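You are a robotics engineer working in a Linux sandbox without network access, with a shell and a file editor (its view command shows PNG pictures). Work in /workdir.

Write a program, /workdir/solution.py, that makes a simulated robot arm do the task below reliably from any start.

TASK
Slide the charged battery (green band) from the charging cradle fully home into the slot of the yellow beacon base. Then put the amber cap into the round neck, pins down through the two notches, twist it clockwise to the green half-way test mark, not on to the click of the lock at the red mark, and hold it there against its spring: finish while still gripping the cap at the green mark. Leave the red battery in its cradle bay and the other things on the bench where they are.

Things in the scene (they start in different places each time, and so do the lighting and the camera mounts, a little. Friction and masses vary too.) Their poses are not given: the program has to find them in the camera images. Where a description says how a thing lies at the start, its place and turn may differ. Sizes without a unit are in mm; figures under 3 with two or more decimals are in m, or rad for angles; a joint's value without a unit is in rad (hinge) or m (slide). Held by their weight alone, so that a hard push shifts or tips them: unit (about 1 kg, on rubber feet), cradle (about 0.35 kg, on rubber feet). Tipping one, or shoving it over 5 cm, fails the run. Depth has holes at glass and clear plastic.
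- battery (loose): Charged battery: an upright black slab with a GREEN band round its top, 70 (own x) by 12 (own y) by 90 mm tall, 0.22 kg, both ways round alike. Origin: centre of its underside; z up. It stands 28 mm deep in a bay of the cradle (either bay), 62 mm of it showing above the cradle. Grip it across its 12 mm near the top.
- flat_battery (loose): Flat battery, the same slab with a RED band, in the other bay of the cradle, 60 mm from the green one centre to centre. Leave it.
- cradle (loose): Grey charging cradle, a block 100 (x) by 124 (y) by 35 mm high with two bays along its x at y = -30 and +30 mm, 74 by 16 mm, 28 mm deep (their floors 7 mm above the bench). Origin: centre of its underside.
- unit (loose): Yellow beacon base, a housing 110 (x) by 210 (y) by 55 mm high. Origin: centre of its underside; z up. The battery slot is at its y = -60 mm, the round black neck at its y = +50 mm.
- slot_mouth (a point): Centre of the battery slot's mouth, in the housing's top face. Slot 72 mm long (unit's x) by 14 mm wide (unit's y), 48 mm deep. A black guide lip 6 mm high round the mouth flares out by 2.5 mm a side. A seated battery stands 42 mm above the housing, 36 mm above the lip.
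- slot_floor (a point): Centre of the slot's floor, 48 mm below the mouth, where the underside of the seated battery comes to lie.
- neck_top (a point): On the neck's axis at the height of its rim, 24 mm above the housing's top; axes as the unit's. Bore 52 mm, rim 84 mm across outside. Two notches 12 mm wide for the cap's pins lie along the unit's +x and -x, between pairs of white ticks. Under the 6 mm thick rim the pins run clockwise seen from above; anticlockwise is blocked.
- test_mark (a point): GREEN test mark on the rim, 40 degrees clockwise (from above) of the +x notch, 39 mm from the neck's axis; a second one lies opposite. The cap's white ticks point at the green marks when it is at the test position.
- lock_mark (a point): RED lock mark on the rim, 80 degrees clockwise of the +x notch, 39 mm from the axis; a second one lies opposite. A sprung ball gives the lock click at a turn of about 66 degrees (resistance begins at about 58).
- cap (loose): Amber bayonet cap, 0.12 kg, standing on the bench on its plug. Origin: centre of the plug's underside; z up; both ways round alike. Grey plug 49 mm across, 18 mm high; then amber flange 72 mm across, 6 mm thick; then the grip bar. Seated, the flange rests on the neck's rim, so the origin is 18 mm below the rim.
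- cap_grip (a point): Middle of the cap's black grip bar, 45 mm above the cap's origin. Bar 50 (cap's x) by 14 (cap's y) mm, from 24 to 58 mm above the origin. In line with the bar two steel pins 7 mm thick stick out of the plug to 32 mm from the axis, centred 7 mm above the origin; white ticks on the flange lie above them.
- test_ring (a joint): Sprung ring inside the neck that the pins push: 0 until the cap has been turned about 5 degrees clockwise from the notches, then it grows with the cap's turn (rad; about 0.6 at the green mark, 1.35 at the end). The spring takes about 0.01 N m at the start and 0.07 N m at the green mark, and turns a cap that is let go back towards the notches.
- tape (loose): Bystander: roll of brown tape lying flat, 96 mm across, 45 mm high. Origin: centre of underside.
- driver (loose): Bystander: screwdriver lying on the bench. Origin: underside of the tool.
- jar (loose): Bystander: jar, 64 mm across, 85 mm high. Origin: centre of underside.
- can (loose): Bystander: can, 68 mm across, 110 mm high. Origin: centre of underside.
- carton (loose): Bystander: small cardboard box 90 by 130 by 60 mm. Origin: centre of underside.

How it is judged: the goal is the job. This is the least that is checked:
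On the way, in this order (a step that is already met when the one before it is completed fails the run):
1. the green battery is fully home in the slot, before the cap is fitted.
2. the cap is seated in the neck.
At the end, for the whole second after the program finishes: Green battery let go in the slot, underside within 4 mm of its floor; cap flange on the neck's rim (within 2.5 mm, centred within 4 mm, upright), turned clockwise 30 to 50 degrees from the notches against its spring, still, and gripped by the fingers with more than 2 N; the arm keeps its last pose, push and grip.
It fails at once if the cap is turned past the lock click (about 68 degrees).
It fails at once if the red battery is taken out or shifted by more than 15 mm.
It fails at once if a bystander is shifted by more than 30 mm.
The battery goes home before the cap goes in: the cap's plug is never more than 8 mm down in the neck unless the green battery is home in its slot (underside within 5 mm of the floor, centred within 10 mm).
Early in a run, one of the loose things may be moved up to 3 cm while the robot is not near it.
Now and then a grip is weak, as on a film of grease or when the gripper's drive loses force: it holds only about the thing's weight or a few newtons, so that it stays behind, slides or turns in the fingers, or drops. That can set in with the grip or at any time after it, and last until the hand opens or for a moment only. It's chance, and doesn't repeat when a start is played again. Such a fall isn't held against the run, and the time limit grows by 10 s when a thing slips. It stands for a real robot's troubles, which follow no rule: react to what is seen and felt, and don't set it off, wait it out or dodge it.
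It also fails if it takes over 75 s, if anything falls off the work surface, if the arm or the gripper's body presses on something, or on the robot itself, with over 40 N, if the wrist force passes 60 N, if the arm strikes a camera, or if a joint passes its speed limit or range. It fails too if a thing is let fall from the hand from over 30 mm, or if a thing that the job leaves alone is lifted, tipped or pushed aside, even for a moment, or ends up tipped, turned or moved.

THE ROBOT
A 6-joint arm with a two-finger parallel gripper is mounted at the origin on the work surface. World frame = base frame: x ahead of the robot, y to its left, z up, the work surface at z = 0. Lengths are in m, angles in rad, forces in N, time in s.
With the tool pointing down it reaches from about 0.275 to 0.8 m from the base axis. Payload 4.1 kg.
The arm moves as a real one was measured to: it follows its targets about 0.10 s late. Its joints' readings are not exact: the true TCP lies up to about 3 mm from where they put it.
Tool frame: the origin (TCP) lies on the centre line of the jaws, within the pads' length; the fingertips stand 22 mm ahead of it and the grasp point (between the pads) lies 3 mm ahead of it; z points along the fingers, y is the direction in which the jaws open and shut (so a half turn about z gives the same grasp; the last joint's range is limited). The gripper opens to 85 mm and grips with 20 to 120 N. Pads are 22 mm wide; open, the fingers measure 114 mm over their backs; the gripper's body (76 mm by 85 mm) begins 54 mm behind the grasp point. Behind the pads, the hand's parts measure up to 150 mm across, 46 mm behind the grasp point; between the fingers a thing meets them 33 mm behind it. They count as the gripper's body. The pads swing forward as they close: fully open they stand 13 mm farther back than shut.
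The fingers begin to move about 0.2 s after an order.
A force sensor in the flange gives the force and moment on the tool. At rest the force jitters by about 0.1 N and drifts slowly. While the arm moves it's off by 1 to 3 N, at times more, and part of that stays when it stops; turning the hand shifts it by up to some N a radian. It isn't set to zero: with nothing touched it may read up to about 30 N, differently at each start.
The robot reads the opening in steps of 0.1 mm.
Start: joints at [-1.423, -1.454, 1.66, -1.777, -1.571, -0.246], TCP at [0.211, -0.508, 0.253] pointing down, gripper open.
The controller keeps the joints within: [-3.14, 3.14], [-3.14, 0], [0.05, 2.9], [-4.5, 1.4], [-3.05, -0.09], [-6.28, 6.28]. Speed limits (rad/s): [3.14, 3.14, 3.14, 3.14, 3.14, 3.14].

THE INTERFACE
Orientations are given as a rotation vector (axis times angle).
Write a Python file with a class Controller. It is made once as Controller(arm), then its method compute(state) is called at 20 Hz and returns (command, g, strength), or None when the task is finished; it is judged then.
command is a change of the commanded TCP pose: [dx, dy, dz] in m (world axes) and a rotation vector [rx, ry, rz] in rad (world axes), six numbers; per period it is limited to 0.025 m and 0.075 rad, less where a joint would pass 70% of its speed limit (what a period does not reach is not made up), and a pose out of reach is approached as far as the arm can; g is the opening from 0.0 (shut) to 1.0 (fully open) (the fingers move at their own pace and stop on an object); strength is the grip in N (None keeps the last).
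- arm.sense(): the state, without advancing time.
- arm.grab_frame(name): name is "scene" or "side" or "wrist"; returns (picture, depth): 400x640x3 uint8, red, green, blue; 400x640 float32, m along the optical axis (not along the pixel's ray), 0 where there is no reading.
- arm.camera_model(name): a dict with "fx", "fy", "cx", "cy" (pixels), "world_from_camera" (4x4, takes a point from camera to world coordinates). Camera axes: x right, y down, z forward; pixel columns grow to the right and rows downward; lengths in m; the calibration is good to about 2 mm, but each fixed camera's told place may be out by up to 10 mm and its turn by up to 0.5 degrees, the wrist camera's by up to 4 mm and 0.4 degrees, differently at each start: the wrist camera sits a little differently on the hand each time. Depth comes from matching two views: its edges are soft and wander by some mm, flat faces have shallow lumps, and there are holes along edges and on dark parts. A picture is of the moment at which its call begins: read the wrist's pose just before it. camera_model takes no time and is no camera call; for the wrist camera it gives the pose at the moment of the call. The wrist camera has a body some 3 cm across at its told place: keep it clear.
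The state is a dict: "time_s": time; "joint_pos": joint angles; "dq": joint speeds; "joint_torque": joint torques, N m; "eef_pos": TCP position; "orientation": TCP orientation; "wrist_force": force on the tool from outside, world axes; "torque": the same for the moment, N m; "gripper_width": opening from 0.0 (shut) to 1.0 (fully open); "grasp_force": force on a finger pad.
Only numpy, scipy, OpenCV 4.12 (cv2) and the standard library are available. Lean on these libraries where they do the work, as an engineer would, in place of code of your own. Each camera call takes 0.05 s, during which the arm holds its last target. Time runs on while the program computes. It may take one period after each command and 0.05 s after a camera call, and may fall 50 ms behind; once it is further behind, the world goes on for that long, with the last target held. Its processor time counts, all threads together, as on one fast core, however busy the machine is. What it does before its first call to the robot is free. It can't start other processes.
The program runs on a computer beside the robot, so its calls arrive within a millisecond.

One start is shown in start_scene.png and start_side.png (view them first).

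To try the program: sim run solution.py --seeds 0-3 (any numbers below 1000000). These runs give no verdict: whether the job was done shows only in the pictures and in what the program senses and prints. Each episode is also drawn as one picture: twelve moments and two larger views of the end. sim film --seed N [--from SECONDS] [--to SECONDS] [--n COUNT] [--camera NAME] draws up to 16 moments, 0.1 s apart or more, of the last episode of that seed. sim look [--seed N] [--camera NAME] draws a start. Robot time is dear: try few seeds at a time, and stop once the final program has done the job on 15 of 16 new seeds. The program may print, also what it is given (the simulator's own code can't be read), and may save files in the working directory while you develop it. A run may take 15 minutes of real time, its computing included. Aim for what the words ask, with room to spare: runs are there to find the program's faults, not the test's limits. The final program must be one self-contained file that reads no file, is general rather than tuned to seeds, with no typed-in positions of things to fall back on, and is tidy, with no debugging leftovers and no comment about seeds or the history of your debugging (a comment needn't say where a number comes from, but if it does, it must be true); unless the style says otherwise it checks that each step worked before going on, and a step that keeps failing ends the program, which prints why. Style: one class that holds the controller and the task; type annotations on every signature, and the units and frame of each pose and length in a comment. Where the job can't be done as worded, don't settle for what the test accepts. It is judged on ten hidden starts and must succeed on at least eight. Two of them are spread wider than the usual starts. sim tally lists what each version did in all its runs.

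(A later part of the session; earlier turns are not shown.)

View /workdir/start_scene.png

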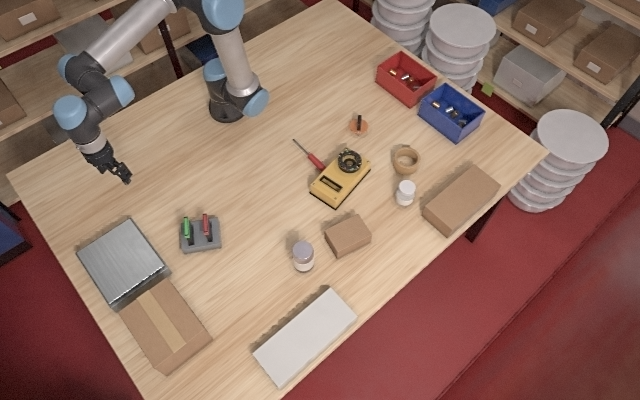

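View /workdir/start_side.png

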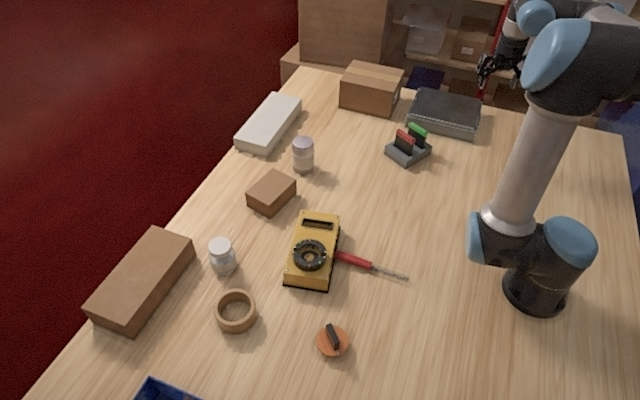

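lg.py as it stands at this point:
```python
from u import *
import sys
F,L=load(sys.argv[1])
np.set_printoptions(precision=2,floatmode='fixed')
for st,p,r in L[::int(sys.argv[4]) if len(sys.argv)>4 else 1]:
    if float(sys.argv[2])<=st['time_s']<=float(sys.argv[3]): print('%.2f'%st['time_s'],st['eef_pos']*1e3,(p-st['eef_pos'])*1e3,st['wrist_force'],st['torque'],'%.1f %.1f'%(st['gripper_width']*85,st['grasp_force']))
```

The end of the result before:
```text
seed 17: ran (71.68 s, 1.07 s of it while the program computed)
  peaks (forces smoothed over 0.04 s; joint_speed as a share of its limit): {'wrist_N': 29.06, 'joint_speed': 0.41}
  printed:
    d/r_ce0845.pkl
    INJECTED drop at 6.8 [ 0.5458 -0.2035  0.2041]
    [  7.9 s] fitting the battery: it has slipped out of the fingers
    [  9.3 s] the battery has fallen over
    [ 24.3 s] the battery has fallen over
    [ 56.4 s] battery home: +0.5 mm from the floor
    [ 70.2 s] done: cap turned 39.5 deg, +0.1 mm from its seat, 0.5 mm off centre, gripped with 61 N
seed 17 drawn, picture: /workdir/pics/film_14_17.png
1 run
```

```bash
cd /workdir; sim film --seed 17 --from 10 --to 47 --n 16 --camera side; python3 lg.py d/r_ce0845.pkl 9 47 5
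```

```text
picture: /workdir/pics/part_0_17.png
9.08 [ 586.09 -170.26  172.49] [-5.25 -4.49 -2.49] [ 5.30 -1.43 -2.96] [-0.04  0.34  0.20] 36.0 0.0
9.33 [ 580.85 -174.79  170.03] [-0.00  0.04 -0.03] [ 5.76  1.09 -2.28] [0.02 0.19 0.15] 36.0 0.0
9.73 [ 580.15 -175.06  170.00] [-3.86 -1.83 -0.00] [ 5.91  0.42 -2.77] [0.12 0.13 0.18] 41.9 0.0
9.98 [ 570.69 -179.55  169.98] [-8.39 -3.94  0.02] [ 5.96 -0.70 -1.96] [0.10 0.18 0.19] 77.5 0.0
10.23 [ 556.52 -186.24  170.01] [-5.54 -2.59 -0.01] [ 6.03 -1.18 -1.91] [0.12 0.26 0.24] 85.0 0.0
10.48 [ 549.97 -189.29  170.03] [-0.17 -0.09 -0.03] [ 5.81 -2.00 -2.95] [0.16 0.26 0.22] 85.0 0.0
10.73 [ 549.83 -189.39  170.02] [-0.02  0.01 -0.40] [ 5.95 -2.24 -2.69] [0.17 0.22 0.22] 85.0 0.0
10.98 [ 549.87 -189.40  165.93] [-0.06  0.02 -9.01] [ 5.99 -1.12 -2.16] [0.17 0.23 0.21] 85.0 0.0
11.23 [ 549.91 -189.43  146.19] [ -0.11   0.05 -17.03] [ 4.90 -1.70 -1.75] [0.14 0.19 0.19] 85.0 0.0
11.48 [ 549.92 -189.47  114.18] [ -0.11   0.08 -20.86] [ 5.20 -1.35 -1.25] [0.14 0.22 0.22] 85.0 0.0
11.73 [ 549.86 -189.43   77.75] [ -0.05   0.04 -19.34] [ 5.77 -2.21 -2.03] [0.16 0.26 0.24] 85.0 0.0
11.98 [ 549.79 -189.38   46.19] [  0.02   0.00 -12.98] [ 6.43 -1.97 -2.06] [0.16 0.22 0.23] 85.0 0.0
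12.23 [ 549.73 -189.36   27.44] [ 0.08 -0.02 -3.40] [ 5.82 -1.54 -2.43] [0.14 0.22 0.22] 85.0 0.0
12.48 [ 549.79 -189.38   24.03] [ 0.02 -0.01  0.01] [ 5.30 -0.90 -2.22] [0.13 0.22 0.19] 85.0 0.0
12.73 [ 549.80 -189.38   22.73] [ 0.00 -0.00 -1.69] [ 5.21 -1.07 -2.03] [0.15 0.18 0.19] 85.0 0.0
12.98 [ 549.82 -189.38   19.76] [-0.02 -0.00 -1.72] [ 5.50 -1.21 -2.13] [0.15 0.20 0.20] 85.0 0.0
13.23 [ 549.82 -189.39   16.75] [-0.01  0.00 -1.71] [ 5.57 -2.14 -1.97] [0.17 0.21 0.20] 85.0 0.0
13.48 [ 549.79 -189.37   14.04] [ 0.01 -0.01 -1.01] [ 5.52 -1.96 -1.94] [0.15 0.20 0.20] 85.0 0.0
13.73 [ 549.83 -189.40   12.31] [-0.02  0.02 -1.02] [ 5.39 -1.12 -2.63] [0.16 0.20 0.20] 85.0 0.0
13.98 [ 549.85 -189.43   10.75] [-0.14  0.09 -0.79] [-0.81  1.96  9.20] [0.81 1.62 0.06] 85.0 5.9
14.23 [ 549.74 -189.42   10.79] [-0.38  0.23 -0.46] [ 4.78 -1.53  2.61] [0.18 0.19 0.13] 85.0 2.8
14.48 [ 549.46 -189.23   11.25] [ 0.27 -0.19  5.04] [ 5.19 -1.39 -3.22] [0.17 0.23 0.21] 85.0 0.0
14.73 [ 549.77 -189.45   16.30] [-0.05  0.03 -0.00] [ 5.64 -0.73 -2.68] [0.14 0.22 0.23] 85.0 0.0
14.98 [ 549.73 -189.43   16.30] [-0.00  0.01 -0.01] [ 5.95 -0.79 -3.04] [0.14 0.23 0.24] 85.0 0.0
15.23 [ 550.12 -189.70   16.93] [-0.40  0.28 -0.63] [ 5.93 -1.18  5.67] [0.29 0.43 0.27] 68.0 70.3
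15.48 [ 549.38 -189.25   21.59] [ 0.35 -0.17 18.61] [ 5.74 -1.10 -6.46] [0.18 0.21 0.18] 68.0 68.5
15.73 [ 549.58 -189.35   63.23] [ 0.14 -0.07 36.99] [ 6.13 -0.38 -5.08] [0.13 0.18 0.20] 68.0 68.5
15.98 [ 549.87 -189.51  129.70] [-0.14  0.09 37.35] [ 6.28 -0.52 -5.74] [0.14 0.19 0.20] 68.0 68.5
16.23 [ 549.89 -189.53  188.50] [-0.16  0.11 19.53] [ 5.77 -1.37 -4.66] [0.16 0.24 0.21] 68.0 68.5
16.48 [ 549.79 -189.45  211.32] [-1.72  0.56  0.68] [ 6.36 -1.73 -4.76] [0.17 0.22 0.22] 68.0 68.5
16.73 [ 531.90 -183.73  211.68] [-35.45  11.60   0.32] [ 7.68 -2.14 -5.26] [ 0.09 -0.01  0.23] 68.0 68.5
16.98 [ 460.57 -160.71  212.17] [-45.11  14.86  -0.17] [ 5.80 -1.64 -4.59] [0.18 0.26 0.24] 68.0 68.5
17.23 [ 391.78 -138.17  212.16] [-14.68   4.77  -0.16] [ 4.64 -1.64 -5.90] [0.29 0.53 0.21] 68.0 68.5
17.48 [ 377.20 -133.40  211.99] [-0.10  0.00  0.01] [ 5.77 -1.39 -5.18] [0.16 0.25 0.20] 68.0 68.5
17.73 [ 377.05 -133.35  211.18] [ 0.05 -0.05 -3.78] [ 5.88 -0.93 -4.76] [0.14 0.26 0.20] 68.0 68.5
17.98 [ 377.09 -133.39  200.80] [  0.02  -0.01 -11.29] [ 6.05 -1.08 -4.64] [0.14 0.23 0.19] 68.0 68.5
18.23 [ 377.09 -133.40  177.86] [  0.01   0.00 -17.12] [ 5.78 -2.32 -5.21] [0.16 0.25 0.17] 68.0 68.5
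18.48 [ 377.10 -133.41  145.82] [  0.00   0.01 -20.33] [ 5.65 -2.37 -3.97] [0.16 0.25 0.18] 68.0 68.5
18.73 [ 377.09 -133.38  109.52] [  0.01  -0.01 -20.39] [ 4.95 -2.25 -4.43] [0.16 0.24 0.19] 68.0 68.5
18.98 [ 377.05 -133.35   74.51] [  0.05  -0.05 -17.35] [ 5.93 -2.16 -5.08] [0.19 0.27 0.21] 68.0 68.5
19.23 [ 376.98 -133.31   46.12] [  0.12  -0.08 -11.63] [ 5.70 -1.74 -5.22] [0.15 0.24 0.18] 68.0 68.5
19.48 [ 376.93 -133.26   28.68] [ 0.18 -0.13 -4.13] [ 5.80 -1.67 -6.02] [0.16 0.24 0.19] 68.0 68.5
19.73 [ 376.95 -133.28   24.17] [ 0.15 -0.12  0.09] [ 5.66 -1.92 -4.91] [0.17 0.23 0.19] 68.0 68.5
19.98 [ 377.01 -133.30   23.39] [ 0.09 -0.09 -1.53] [ 5.54 -2.04 -5.22] [0.16 0.24 0.19] 68.0 68.5
20.23 [ 376.98 -133.30   20.44] [ 0.12 -0.10 -1.58] [ 5.13 -1.76 -4.94] [0.18 0.21 0.16] 68.0 68.5
20.48 [ 377.00 -133.31   17.47] [ 0.11 -0.09 -1.11] [ 5.79 -2.04 -4.78] [0.17 0.25 0.21] 68.0 68.5
20.73 [ 377.08 -133.39   16.18] [-0.37  0.31 -0.07] [-5.21  6.36 24.46] [1.99 3.18 0.06] 68.0 76.5
20.98 [ 376.88 -133.24   16.22] [-0.28  0.26 -0.51] [ 2.78  1.04 11.26] [0.62 1.09 0.23] 68.0 71.0
21.23 [ 376.84 -133.18   16.29] [-0.36  0.31 -0.23] [ 7.48 -2.25  0.77] [-0.22 -0.13  0.24] 68.0 69.2
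21.48 [ 376.78 -133.12   16.30] [-0.24  0.23 -0.23] [ 6.90 -1.99  0.57] [-0.15  0.04  0.26] 68.0 69.3
21.73 [ 376.79 -133.11   16.29] [-0.24  0.21 -0.22] [ 7.07 -1.90  0.83] [-0.12  0.05  0.23] 68.0 69.3
21.98 [ 376.55 -132.90   16.08] [-0.01  0.01 -0.01] [ 6.30 -1.63 -2.55] [0.16 0.28 0.20] 85.0 0.0
22.23 [ 376.27 -132.72   25.31] [ 0.27 -0.17 29.24] [ 5.34 -1.48 -4.69] [0.15 0.25 0.19] 85.0 0.0
22.48 [ 376.89 -133.18   87.43] [-0.35  0.28 44.09] [ 6.19 -2.60 -1.63] [0.14 0.24 0.22] 85.0 0.0
22.73 [ 377.01 -133.24  155.23] [-0.47  0.34 14.77] [ 6.25 -1.94 -0.86] [0.18 0.27 0.22] 85.0 0.0
22.98 [ 376.61 -132.92  169.95] [-0.07  0.03  0.05] [ 5.66 -2.11 -3.00] [0.23 0.24 0.18] 85.0 0.0
23.23 [ 377.83 -132.21  170.01] [ 4.00  2.26 -0.01] [ 5.86 -2.12 -2.35] [0.15 0.26 0.20] 85.0 0.0
23.48 [ 386.97 -127.14  170.03] [ 7.86  4.42 -0.03] [ 5.43 -1.72 -3.07] [0.14 0.24 0.20] 85.0 0.0
23.73 [ 401.08 -119.27  170.02] [ 7.55  4.23 -0.02] [ 5.92 -1.04 -3.81] [0.15 0.19 0.18] 85.0 0.0
23.98 [ 412.66 -112.81  170.02] [ 3.20  1.79 -0.02] [ 5.63 -0.34 -2.36] [0.11 0.14 0.18] 85.0 0.0
24.23 [ 416.02 -110.92  169.99] [0.05 0.03 0.01] [ 5.71 -0.50 -1.89] [0.08 0.18 0.19] 85.0 0.0
24.63 [ 416.05 -110.92  169.99] [-0.18 -0.07  0.01] [ 5.64 -0.26 -1.96] [0.07 0.20 0.19] 85.0 0.0
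24.88 [ 415.19 -111.29  169.99] [-1.32 -0.58  0.01] [ 6.41 -0.13 -2.41] [0.12 0.18 0.21] 85.0 0.0
25.13 [ 412.53 -112.47  170.01] [-1.86 -0.82 -0.01] [ 6.97 -0.47 -1.80] [0.13 0.23 0.24] 85.0 0.0
25.38 [ 409.40 -113.86  170.01] [-1.39 -0.61 -0.01] [ 4.90 -2.21 -2.41] [0.17 0.21 0.20] 85.0 0.0
25.63 [ 407.46 -114.72  170.01] [-0.22 -0.09 -0.01] [ 5.43 -1.98 -2.87] [0.20 0.28 0.21] 85.0 0.0
25.88 [ 407.04 -114.92  169.98] [0.20 0.12 0.02] [ 4.60 -2.38 -2.82] [0.20 0.23 0.18] 85.0 0.0
26.13 [ 406.91 -114.84  169.85] [0.33 0.04 0.15] [ 6.14 -2.59 -1.84] [ 0.32 -0.07  0.14] 85.0 0.0
26.38 [ 406.97 -114.73  169.80] [ 0.27 -0.07  0.20] [ 6.50 -2.04 -0.44] [ 0.54 -0.49  0.10] 85.0 0.0
26.63 [ 407.25 -114.71  169.75] [-0.01 -0.10  0.25] [ 7.25 -1.36 -0.75] [ 0.68 -0.76  0.08] 85.0 0.0
26.88 [ 407.28 -114.78  169.91] [-0.04 -0.03  0.09] [ 6.96 -1.94 -0.16] [ 0.64 -0.76  0.07] 85.0 0.0
27.13 [ 407.32 -114.83  167.77] [-0.08  0.03 -7.34] [ 6.35 -1.65 -0.65] [ 0.64 -0.72  0.08] 85.0 0.0
27.38 [ 407.33 -114.83  150.53] [ -0.09   0.02 -16.24] [ 5.53 -2.10  0.49] [ 0.64 -0.76  0.04] 85.0 0.0
27.63 [ 407.34 -114.85  119.43] [ -0.10   0.05 -20.85] [ 6.36 -1.66 -0.44] [ 0.65 -0.75  0.06] 85.0 0.0
27.88 [ 407.31 -114.81   82.71] [ -0.07   0.01 -19.83] [ 5.66 -1.67 -1.21] [ 0.65 -0.79  0.06] 85.0 0.0
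28.13 [ 407.24 -114.80   50.26] [ -0.00  -0.00 -13.53] [ 5.17 -1.39 -1.13] [ 0.66 -0.80  0.05] 85.0 0.0
28.38 [ 407.17 -114.79   30.77] [ 0.07 -0.01 -3.60] [ 4.77 -1.98 -0.44] [ 0.67 -0.84  0.03] 85.0 0.0
28.63 [ 407.23 -114.81   27.19] [ 0.01  0.00 -0.02] [ 5.48 -1.13 -0.43] [ 0.64 -0.77  0.08] 85.0 0.0
28.88 [ 407.26 -114.81   25.87] [-0.02  0.01 -1.70] [ 6.07 -1.59 -0.91] [ 0.66 -0.76  0.07] 85.0 0.0
29.13 [ 407.23 -114.82   22.88] [ 0.01  0.01 -1.71] [ 6.14 -1.69 -0.55] [ 0.67 -0.75  0.06] 85.0 0.0
29.38 [ 407.22 -114.81   19.86] [ 0.02  0.00 -1.69] [ 6.03 -1.92  0.12] [ 0.66 -0.79  0.03] 85.0 0.0
29.63 [ 407.23 -114.80   17.19] [ 0.01 -0.01 -1.02] [ 6.38 -2.09  0.06] [ 0.65 -0.78  0.06] 85.0 0.0
29.88 [ 407.26 -114.83   15.42] [-0.01 -0.00 -1.00] [ 6.19 -2.56  0.21] [ 0.68 -0.80  0.04] 85.0 0.0
30.13 [ 407.24 -114.84   13.67] [ 0.01 -0.01 -1.00] [ 5.57 -1.70  0.09] [ 0.65 -0.80  0.05] 85.0 0.0
30.38 [ 407.29 -114.91   13.13] [-0.12  0.11 -0.22] [3.75 0.68 9.27] [-0.06  0.74 -0.53] 85.0 4.6
30.63 [ 407.22 -114.85   13.33] [ 0.03 -0.00  3.97] [ 5.08 -0.65  4.13] [ 0.33 -0.20 -0.14] 85.0 2.1
30.88 [ 407.33 -114.90   18.56] [-0.06  0.03  0.17] [ 6.17 -2.47 -0.86] [ 0.68 -0.73  0.05] 85.0 0.0
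31.13 [ 407.28 -114.87   18.72] [ 0.00 -0.00  0.01] [ 6.61 -2.59 -1.33] [ 0.73 -0.72  0.05] 85.0 0.0
31.38 [ 407.49 -114.95   19.15] [-0.22  0.08 -0.42] [ 6.84 -0.08  8.93] [ 0.34  0.83 -0.32] 67.8 65.1
31.63 [ 407.18 -114.80   20.98] [ 0.09 -0.08 13.09] [ 5.39 -2.19 -4.75] [ 1.02 -1.32  0.05] 67.7 67.5
31.88 [ 407.19 -114.80   54.23] [ 0.09 -0.07 33.91] [ 5.73 -2.68 -4.34] [ 0.99 -1.29  0.04] 67.7 67.5
32.13 [ 407.51 -114.90  117.25] [-0.24  0.02 38.26] [ 5.93 -3.03 -2.60] [ 0.92 -1.23  0.06] 67.7 67.5
32.38 [ 407.54 -114.87  179.30] [-0.27 -0.00 23.97] [ 5.79 -1.45 -2.26] [ 0.88 -1.15  0.07] 67.7 67.5
32.63 [ 407.45 -114.86  210.09] [-0.17 -0.02  1.91] [ 5.76 -1.66 -1.85] [ 0.87 -1.16  0.04] 67.7 67.5
32.88 [ 407.30 -114.72  211.56] [-0.02 -0.16  0.44] [ 5.66 -1.75 -3.86] [ 0.89 -1.13  0.07] 67.7 67.5
33.13 [ 407.01 -114.69  211.55] [ 0.27 -0.18  0.45] [ 6.18 -1.32 -3.94] [ 0.68 -0.69  0.12] 67.7 67.6
33.38 [ 406.92 -114.74  211.65] [ 0.36 -0.14  0.35] [ 5.78 -2.57 -4.35] [ 0.38 -0.13  0.16] 67.7 67.7
33.63 [ 406.97 -114.88  211.83] [0.10 0.60 0.17] [ 4.76 -1.87 -4.82] [0.19 0.20 0.16] 67.7 67.7
33.88 [ 404.87 -108.25  211.80] [-4.85 14.50  0.20] [ 7.49 -2.21 -4.74] [0.08 0.21 0.20] 67.7 67.7
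34.13 [393.87 -75.79 211.83] [-9.99 28.98  0.17] [ 6.40 -2.69 -4.48] [0.10 0.20 0.17] 67.7 67.7
34.38 [374.74 -19.49 211.88] [-13.73  39.25   0.12] [ 5.61 -2.82 -4.97] [0.13 0.23 0.13] 67.7 67.7
34.63 [350.18  52.47 211.88] [-15.48  43.83   0.12] [ 7.82 -2.86 -4.73] [0.21 0.31 0.07] 67.7 67.7
34.88 [323.74 129.52 211.87] [-14.96  42.18   0.13] [ 6.98 -3.62 -3.17] [ 0.23  0.36 -0.03] 67.7 67.7
35.13 [299.13 200.63 211.91] [-12.12  34.41   0.09] [ 8.37 -3.02 -2.78] [ 0.26  0.39 -0.10] 67.7 67.7
35.38 [280.03 255.51 211.89] [-7.49 21.63  0.11] [ 7.85 -1.07 -4.73] [ 0.26  0.45 -0.14] 67.7 67.7
35.63 [269.28 286.26 211.84] [-1.81  5.62  0.16] [ 9.12 -2.66 -4.85] [ 0.26  0.50 -0.20] 67.7 67.7
35.88 [267.24 291.91 211.79] [ 0.23 -0.03  0.21] [ 8.07 -2.90 -4.46] [ 0.16  0.43 -0.21] 67.7 67.7
36.13 [266.99 291.81 211.51] [0.49 0.07 0.49] [ 8.70 -3.23 -5.99] [-0.21  0.20 -0.17] 67.7 67.7
36.38 [266.87 291.67 211.32] [0.60 0.21 0.68] [ 7.87 -2.64 -5.11] [-0.80 -0.14 -0.07] 67.7 67.7
36.63 [267.28 291.65 211.56] [0.20 0.23 0.44] [ 8.24 -2.43 -6.15] [-1.23 -0.43 -0.01] 67.7 67.7
36.88 [267.48 291.72 211.80] [-0.01  0.16  0.20] [ 7.74 -1.62 -6.41] [-1.32 -0.45  0.04] 67.7 67.8
37.13 [267.48 291.82 210.84] [-0.00  0.05 -5.95] [ 7.83 -2.00 -5.57] [-1.25 -0.45  0.01] 67.7 67.8
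37.38 [267.54 291.83 195.13] [ -0.06   0.05 -16.32] [ 8.79 -2.13 -6.49] [-1.24 -0.43 -0.01] 67.7 67.8
37.63 [267.55 291.82 163.46] [ -0.07   0.06 -20.94] [ 8.12 -2.36 -5.88] [-1.28 -0.47 -0.04] 67.7 67.8
37.88 [267.50 291.80 127.01] [ -0.02   0.08 -18.12] [ 8.05 -2.42 -6.75] [-1.32 -0.47  0.00] 67.7 67.8
38.13 [267.34 291.81  98.66] [ 0.13  0.07 -8.86] [ 7.97 -0.89 -6.30] [-1.36 -0.49  0.01] 67.7 67.8
38.38 [267.34 291.80  88.20] [ 0.13  0.08 -0.20] [ 7.62 -2.14 -5.79] [-1.33 -0.53  0.00] 67.7 67.8
38.63 [267.42 291.82  87.61] [ 0.05  0.06 -1.41] [ 7.89 -1.80 -5.78] [-1.29 -0.50  0.01] 67.7 67.8
38.88 [267.41 291.81  84.81] [ 0.07  0.07 -1.61] [ 7.60 -1.90 -5.48] [-1.31 -0.50  0.01] 67.7 67.8
39.13 [267.44 292.09  82.23] [-0.11 -0.34 -0.68] [ 1.27 -7.25 20.55] [1.88 3.06 1.56] 67.7 69.4
39.38 [267.42 291.78  82.36] [-0.38 -0.29 -0.31] [ 8.61 -2.04  4.27] [0.39 0.24 0.03] 67.7 68.4
39.63 [267.45 291.73  82.32] [-0.37 -0.22 -0.29] [ 8.61 -2.00  5.76] [0.67 0.36 0.03] 67.7 68.5
39.88 [267.45 291.66  82.40] [-0.31 -0.12 -0.21] [ 9.95 -0.47  0.02] [-0.05 -0.48 -0.32] 67.7 68.2
40.13 [267.45 291.68  82.42] [-0.29 -0.13 -0.23] [ 9.77 -0.89  0.05] [-0.10 -0.36 -0.23] 67.7 68.2
40.38 [267.17 291.55  82.20] [-0.01 -0.00 -0.01] [ 8.85 -1.82 -3.31] [-0.91 -0.23  0.01] 84.9 0.0
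40.63 [266.94 291.52  86.21] [ 0.21  0.03 21.65] [ 7.88 -1.51 -4.82] [-1.01 -0.31  0.02] 85.0 0.0
40.88 [267.46 291.57 133.91] [-0.30 -0.02 29.12] [ 8.91 -1.32 -4.39] [-0.86 -0.18  0.01] 85.0 0.0
41.13 [267.43 291.58 168.91] [-0.27 -0.03  1.09] [ 8.61 -1.68 -3.38] [-0.84 -0.18  0.03] 85.0 0.0
41.38 [267.17 291.53 169.96] [-0.01  0.02  0.04] [ 7.97 -1.78 -4.24] [-0.92 -0.23  0.00] 85.0 0.0
41.63 [267.06 291.38 169.67] [0.09 0.17 0.33] [ 7.98 -2.43 -3.33] [-0.81 -0.17 -0.04] 85.0 0.0
41.88 [266.76 291.32 169.45] [0.40 0.23 0.55] [ 8.29 -2.37 -3.91] [-0.46  0.10 -0.09] 85.0 0.0
42.13 [266.84 291.45 169.69] [0.32 0.10 0.31] [ 8.42 -2.22 -2.35] [-0.07  0.32 -0.14] 85.0 0.0
42.38 [266.96 291.71 169.93] [ 0.14 -0.05  0.07] [ 8.44 -3.08 -2.66] [ 0.15  0.45 -0.19] 85.0 0.0
42.63 [266.87 292.06 169.99] [-0.38  0.73  0.01] [ 9.05 -2.40 -2.85] [ 0.12  0.44 -0.19] 85.0 0.0
42.88 [266.05 293.62 169.98] [-0.70  1.31  0.02] [ 8.78 -3.14 -2.57] [ 0.14  0.43 -0.12] 85.0 0.0
43.13 [264.75 296.05 169.99] [-0.83  1.56  0.01] [ 7.98 -3.38 -2.18] [ 0.14  0.38 -0.03] 85.0 0.0
43.38 [263.29 298.78 169.99] [-0.77  1.46  0.01] [ 6.79 -2.44 -1.21] [0.17 0.33 0.02] 85.0 0.0
43.63 [262.02 301.16 170.00] [-0.56  1.06  0.00] [ 6.38 -2.45 -2.49] [0.20 0.33 0.10] 85.0 0.0
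43.88 [261.20 302.72 169.99] [-0.21  0.39  0.01] [ 6.34 -2.34 -1.94] [0.16 0.29 0.14] 85.0 0.0
44.13 [260.96 303.13 170.00] [ 0.01  0.01 -0.00] [ 6.32 -3.27 -2.08] [0.22 0.30 0.13] 85.0 0.0
44.43 [261.09 303.13 168.04] [  0.09  -0.20 -10.06] [ 6.32 -2.24 -1.44] [0.17 0.29 0.14] 85.0 0.0
44.68 [261.40 302.74 146.68] [  0.15  -0.20 -10.61] [ 5.17 -2.02 -2.82] [0.18 0.27 0.18] 58.8 0.0
44.93 [261.52 302.48 135.37] [ 0.04  0.05 -0.15] [ 5.63 -1.49 -2.60] [0.16 0.25 0.18] 36.0 0.0
45.23 [261.84 302.58 131.73] [  0.21  -0.27 -12.72] [ 6.08 -1.33 -1.24] [0.14 0.28 0.22] 36.0 0.0
45.48 [262.09 302.29 115.97] [ 0.01  0.00 -8.90] [ 7.11 -1.62 -2.03] [0.14 0.30 0.26] 36.0 0.0
45.73 [262.15 302.33  96.63] [ -0.05  -0.04 -11.55] [ 5.84 -2.05 -1.97] [0.16 0.27 0.21] 36.0 0.0
45.98 [262.01 302.23  82.72] [ 0.09  0.06 -0.42] [ 6.16 -2.20 -2.41] [0.20 0.27 0.20] 36.0 0.0
46.23 [262.09 302.29  82.29] [0.01 0.00 0.01] [ 6.53 -1.86 -1.79] [0.17 0.28 0.22] 30.2 0.0
46.48 [262.25 302.37  82.45] [-0.15 -0.07  1.61] [ 6.67 -1.59 -0.28] [0.22 0.19 0.24] 11.1 58.8
46.78 [262.05 302.28  91.84] [0.05 0.01 2.46] [ 5.45 -1.44 -3.69] [0.16 0.24 0.21] 11.1 58.4
```

View /workdir/pics/part_0_17.png

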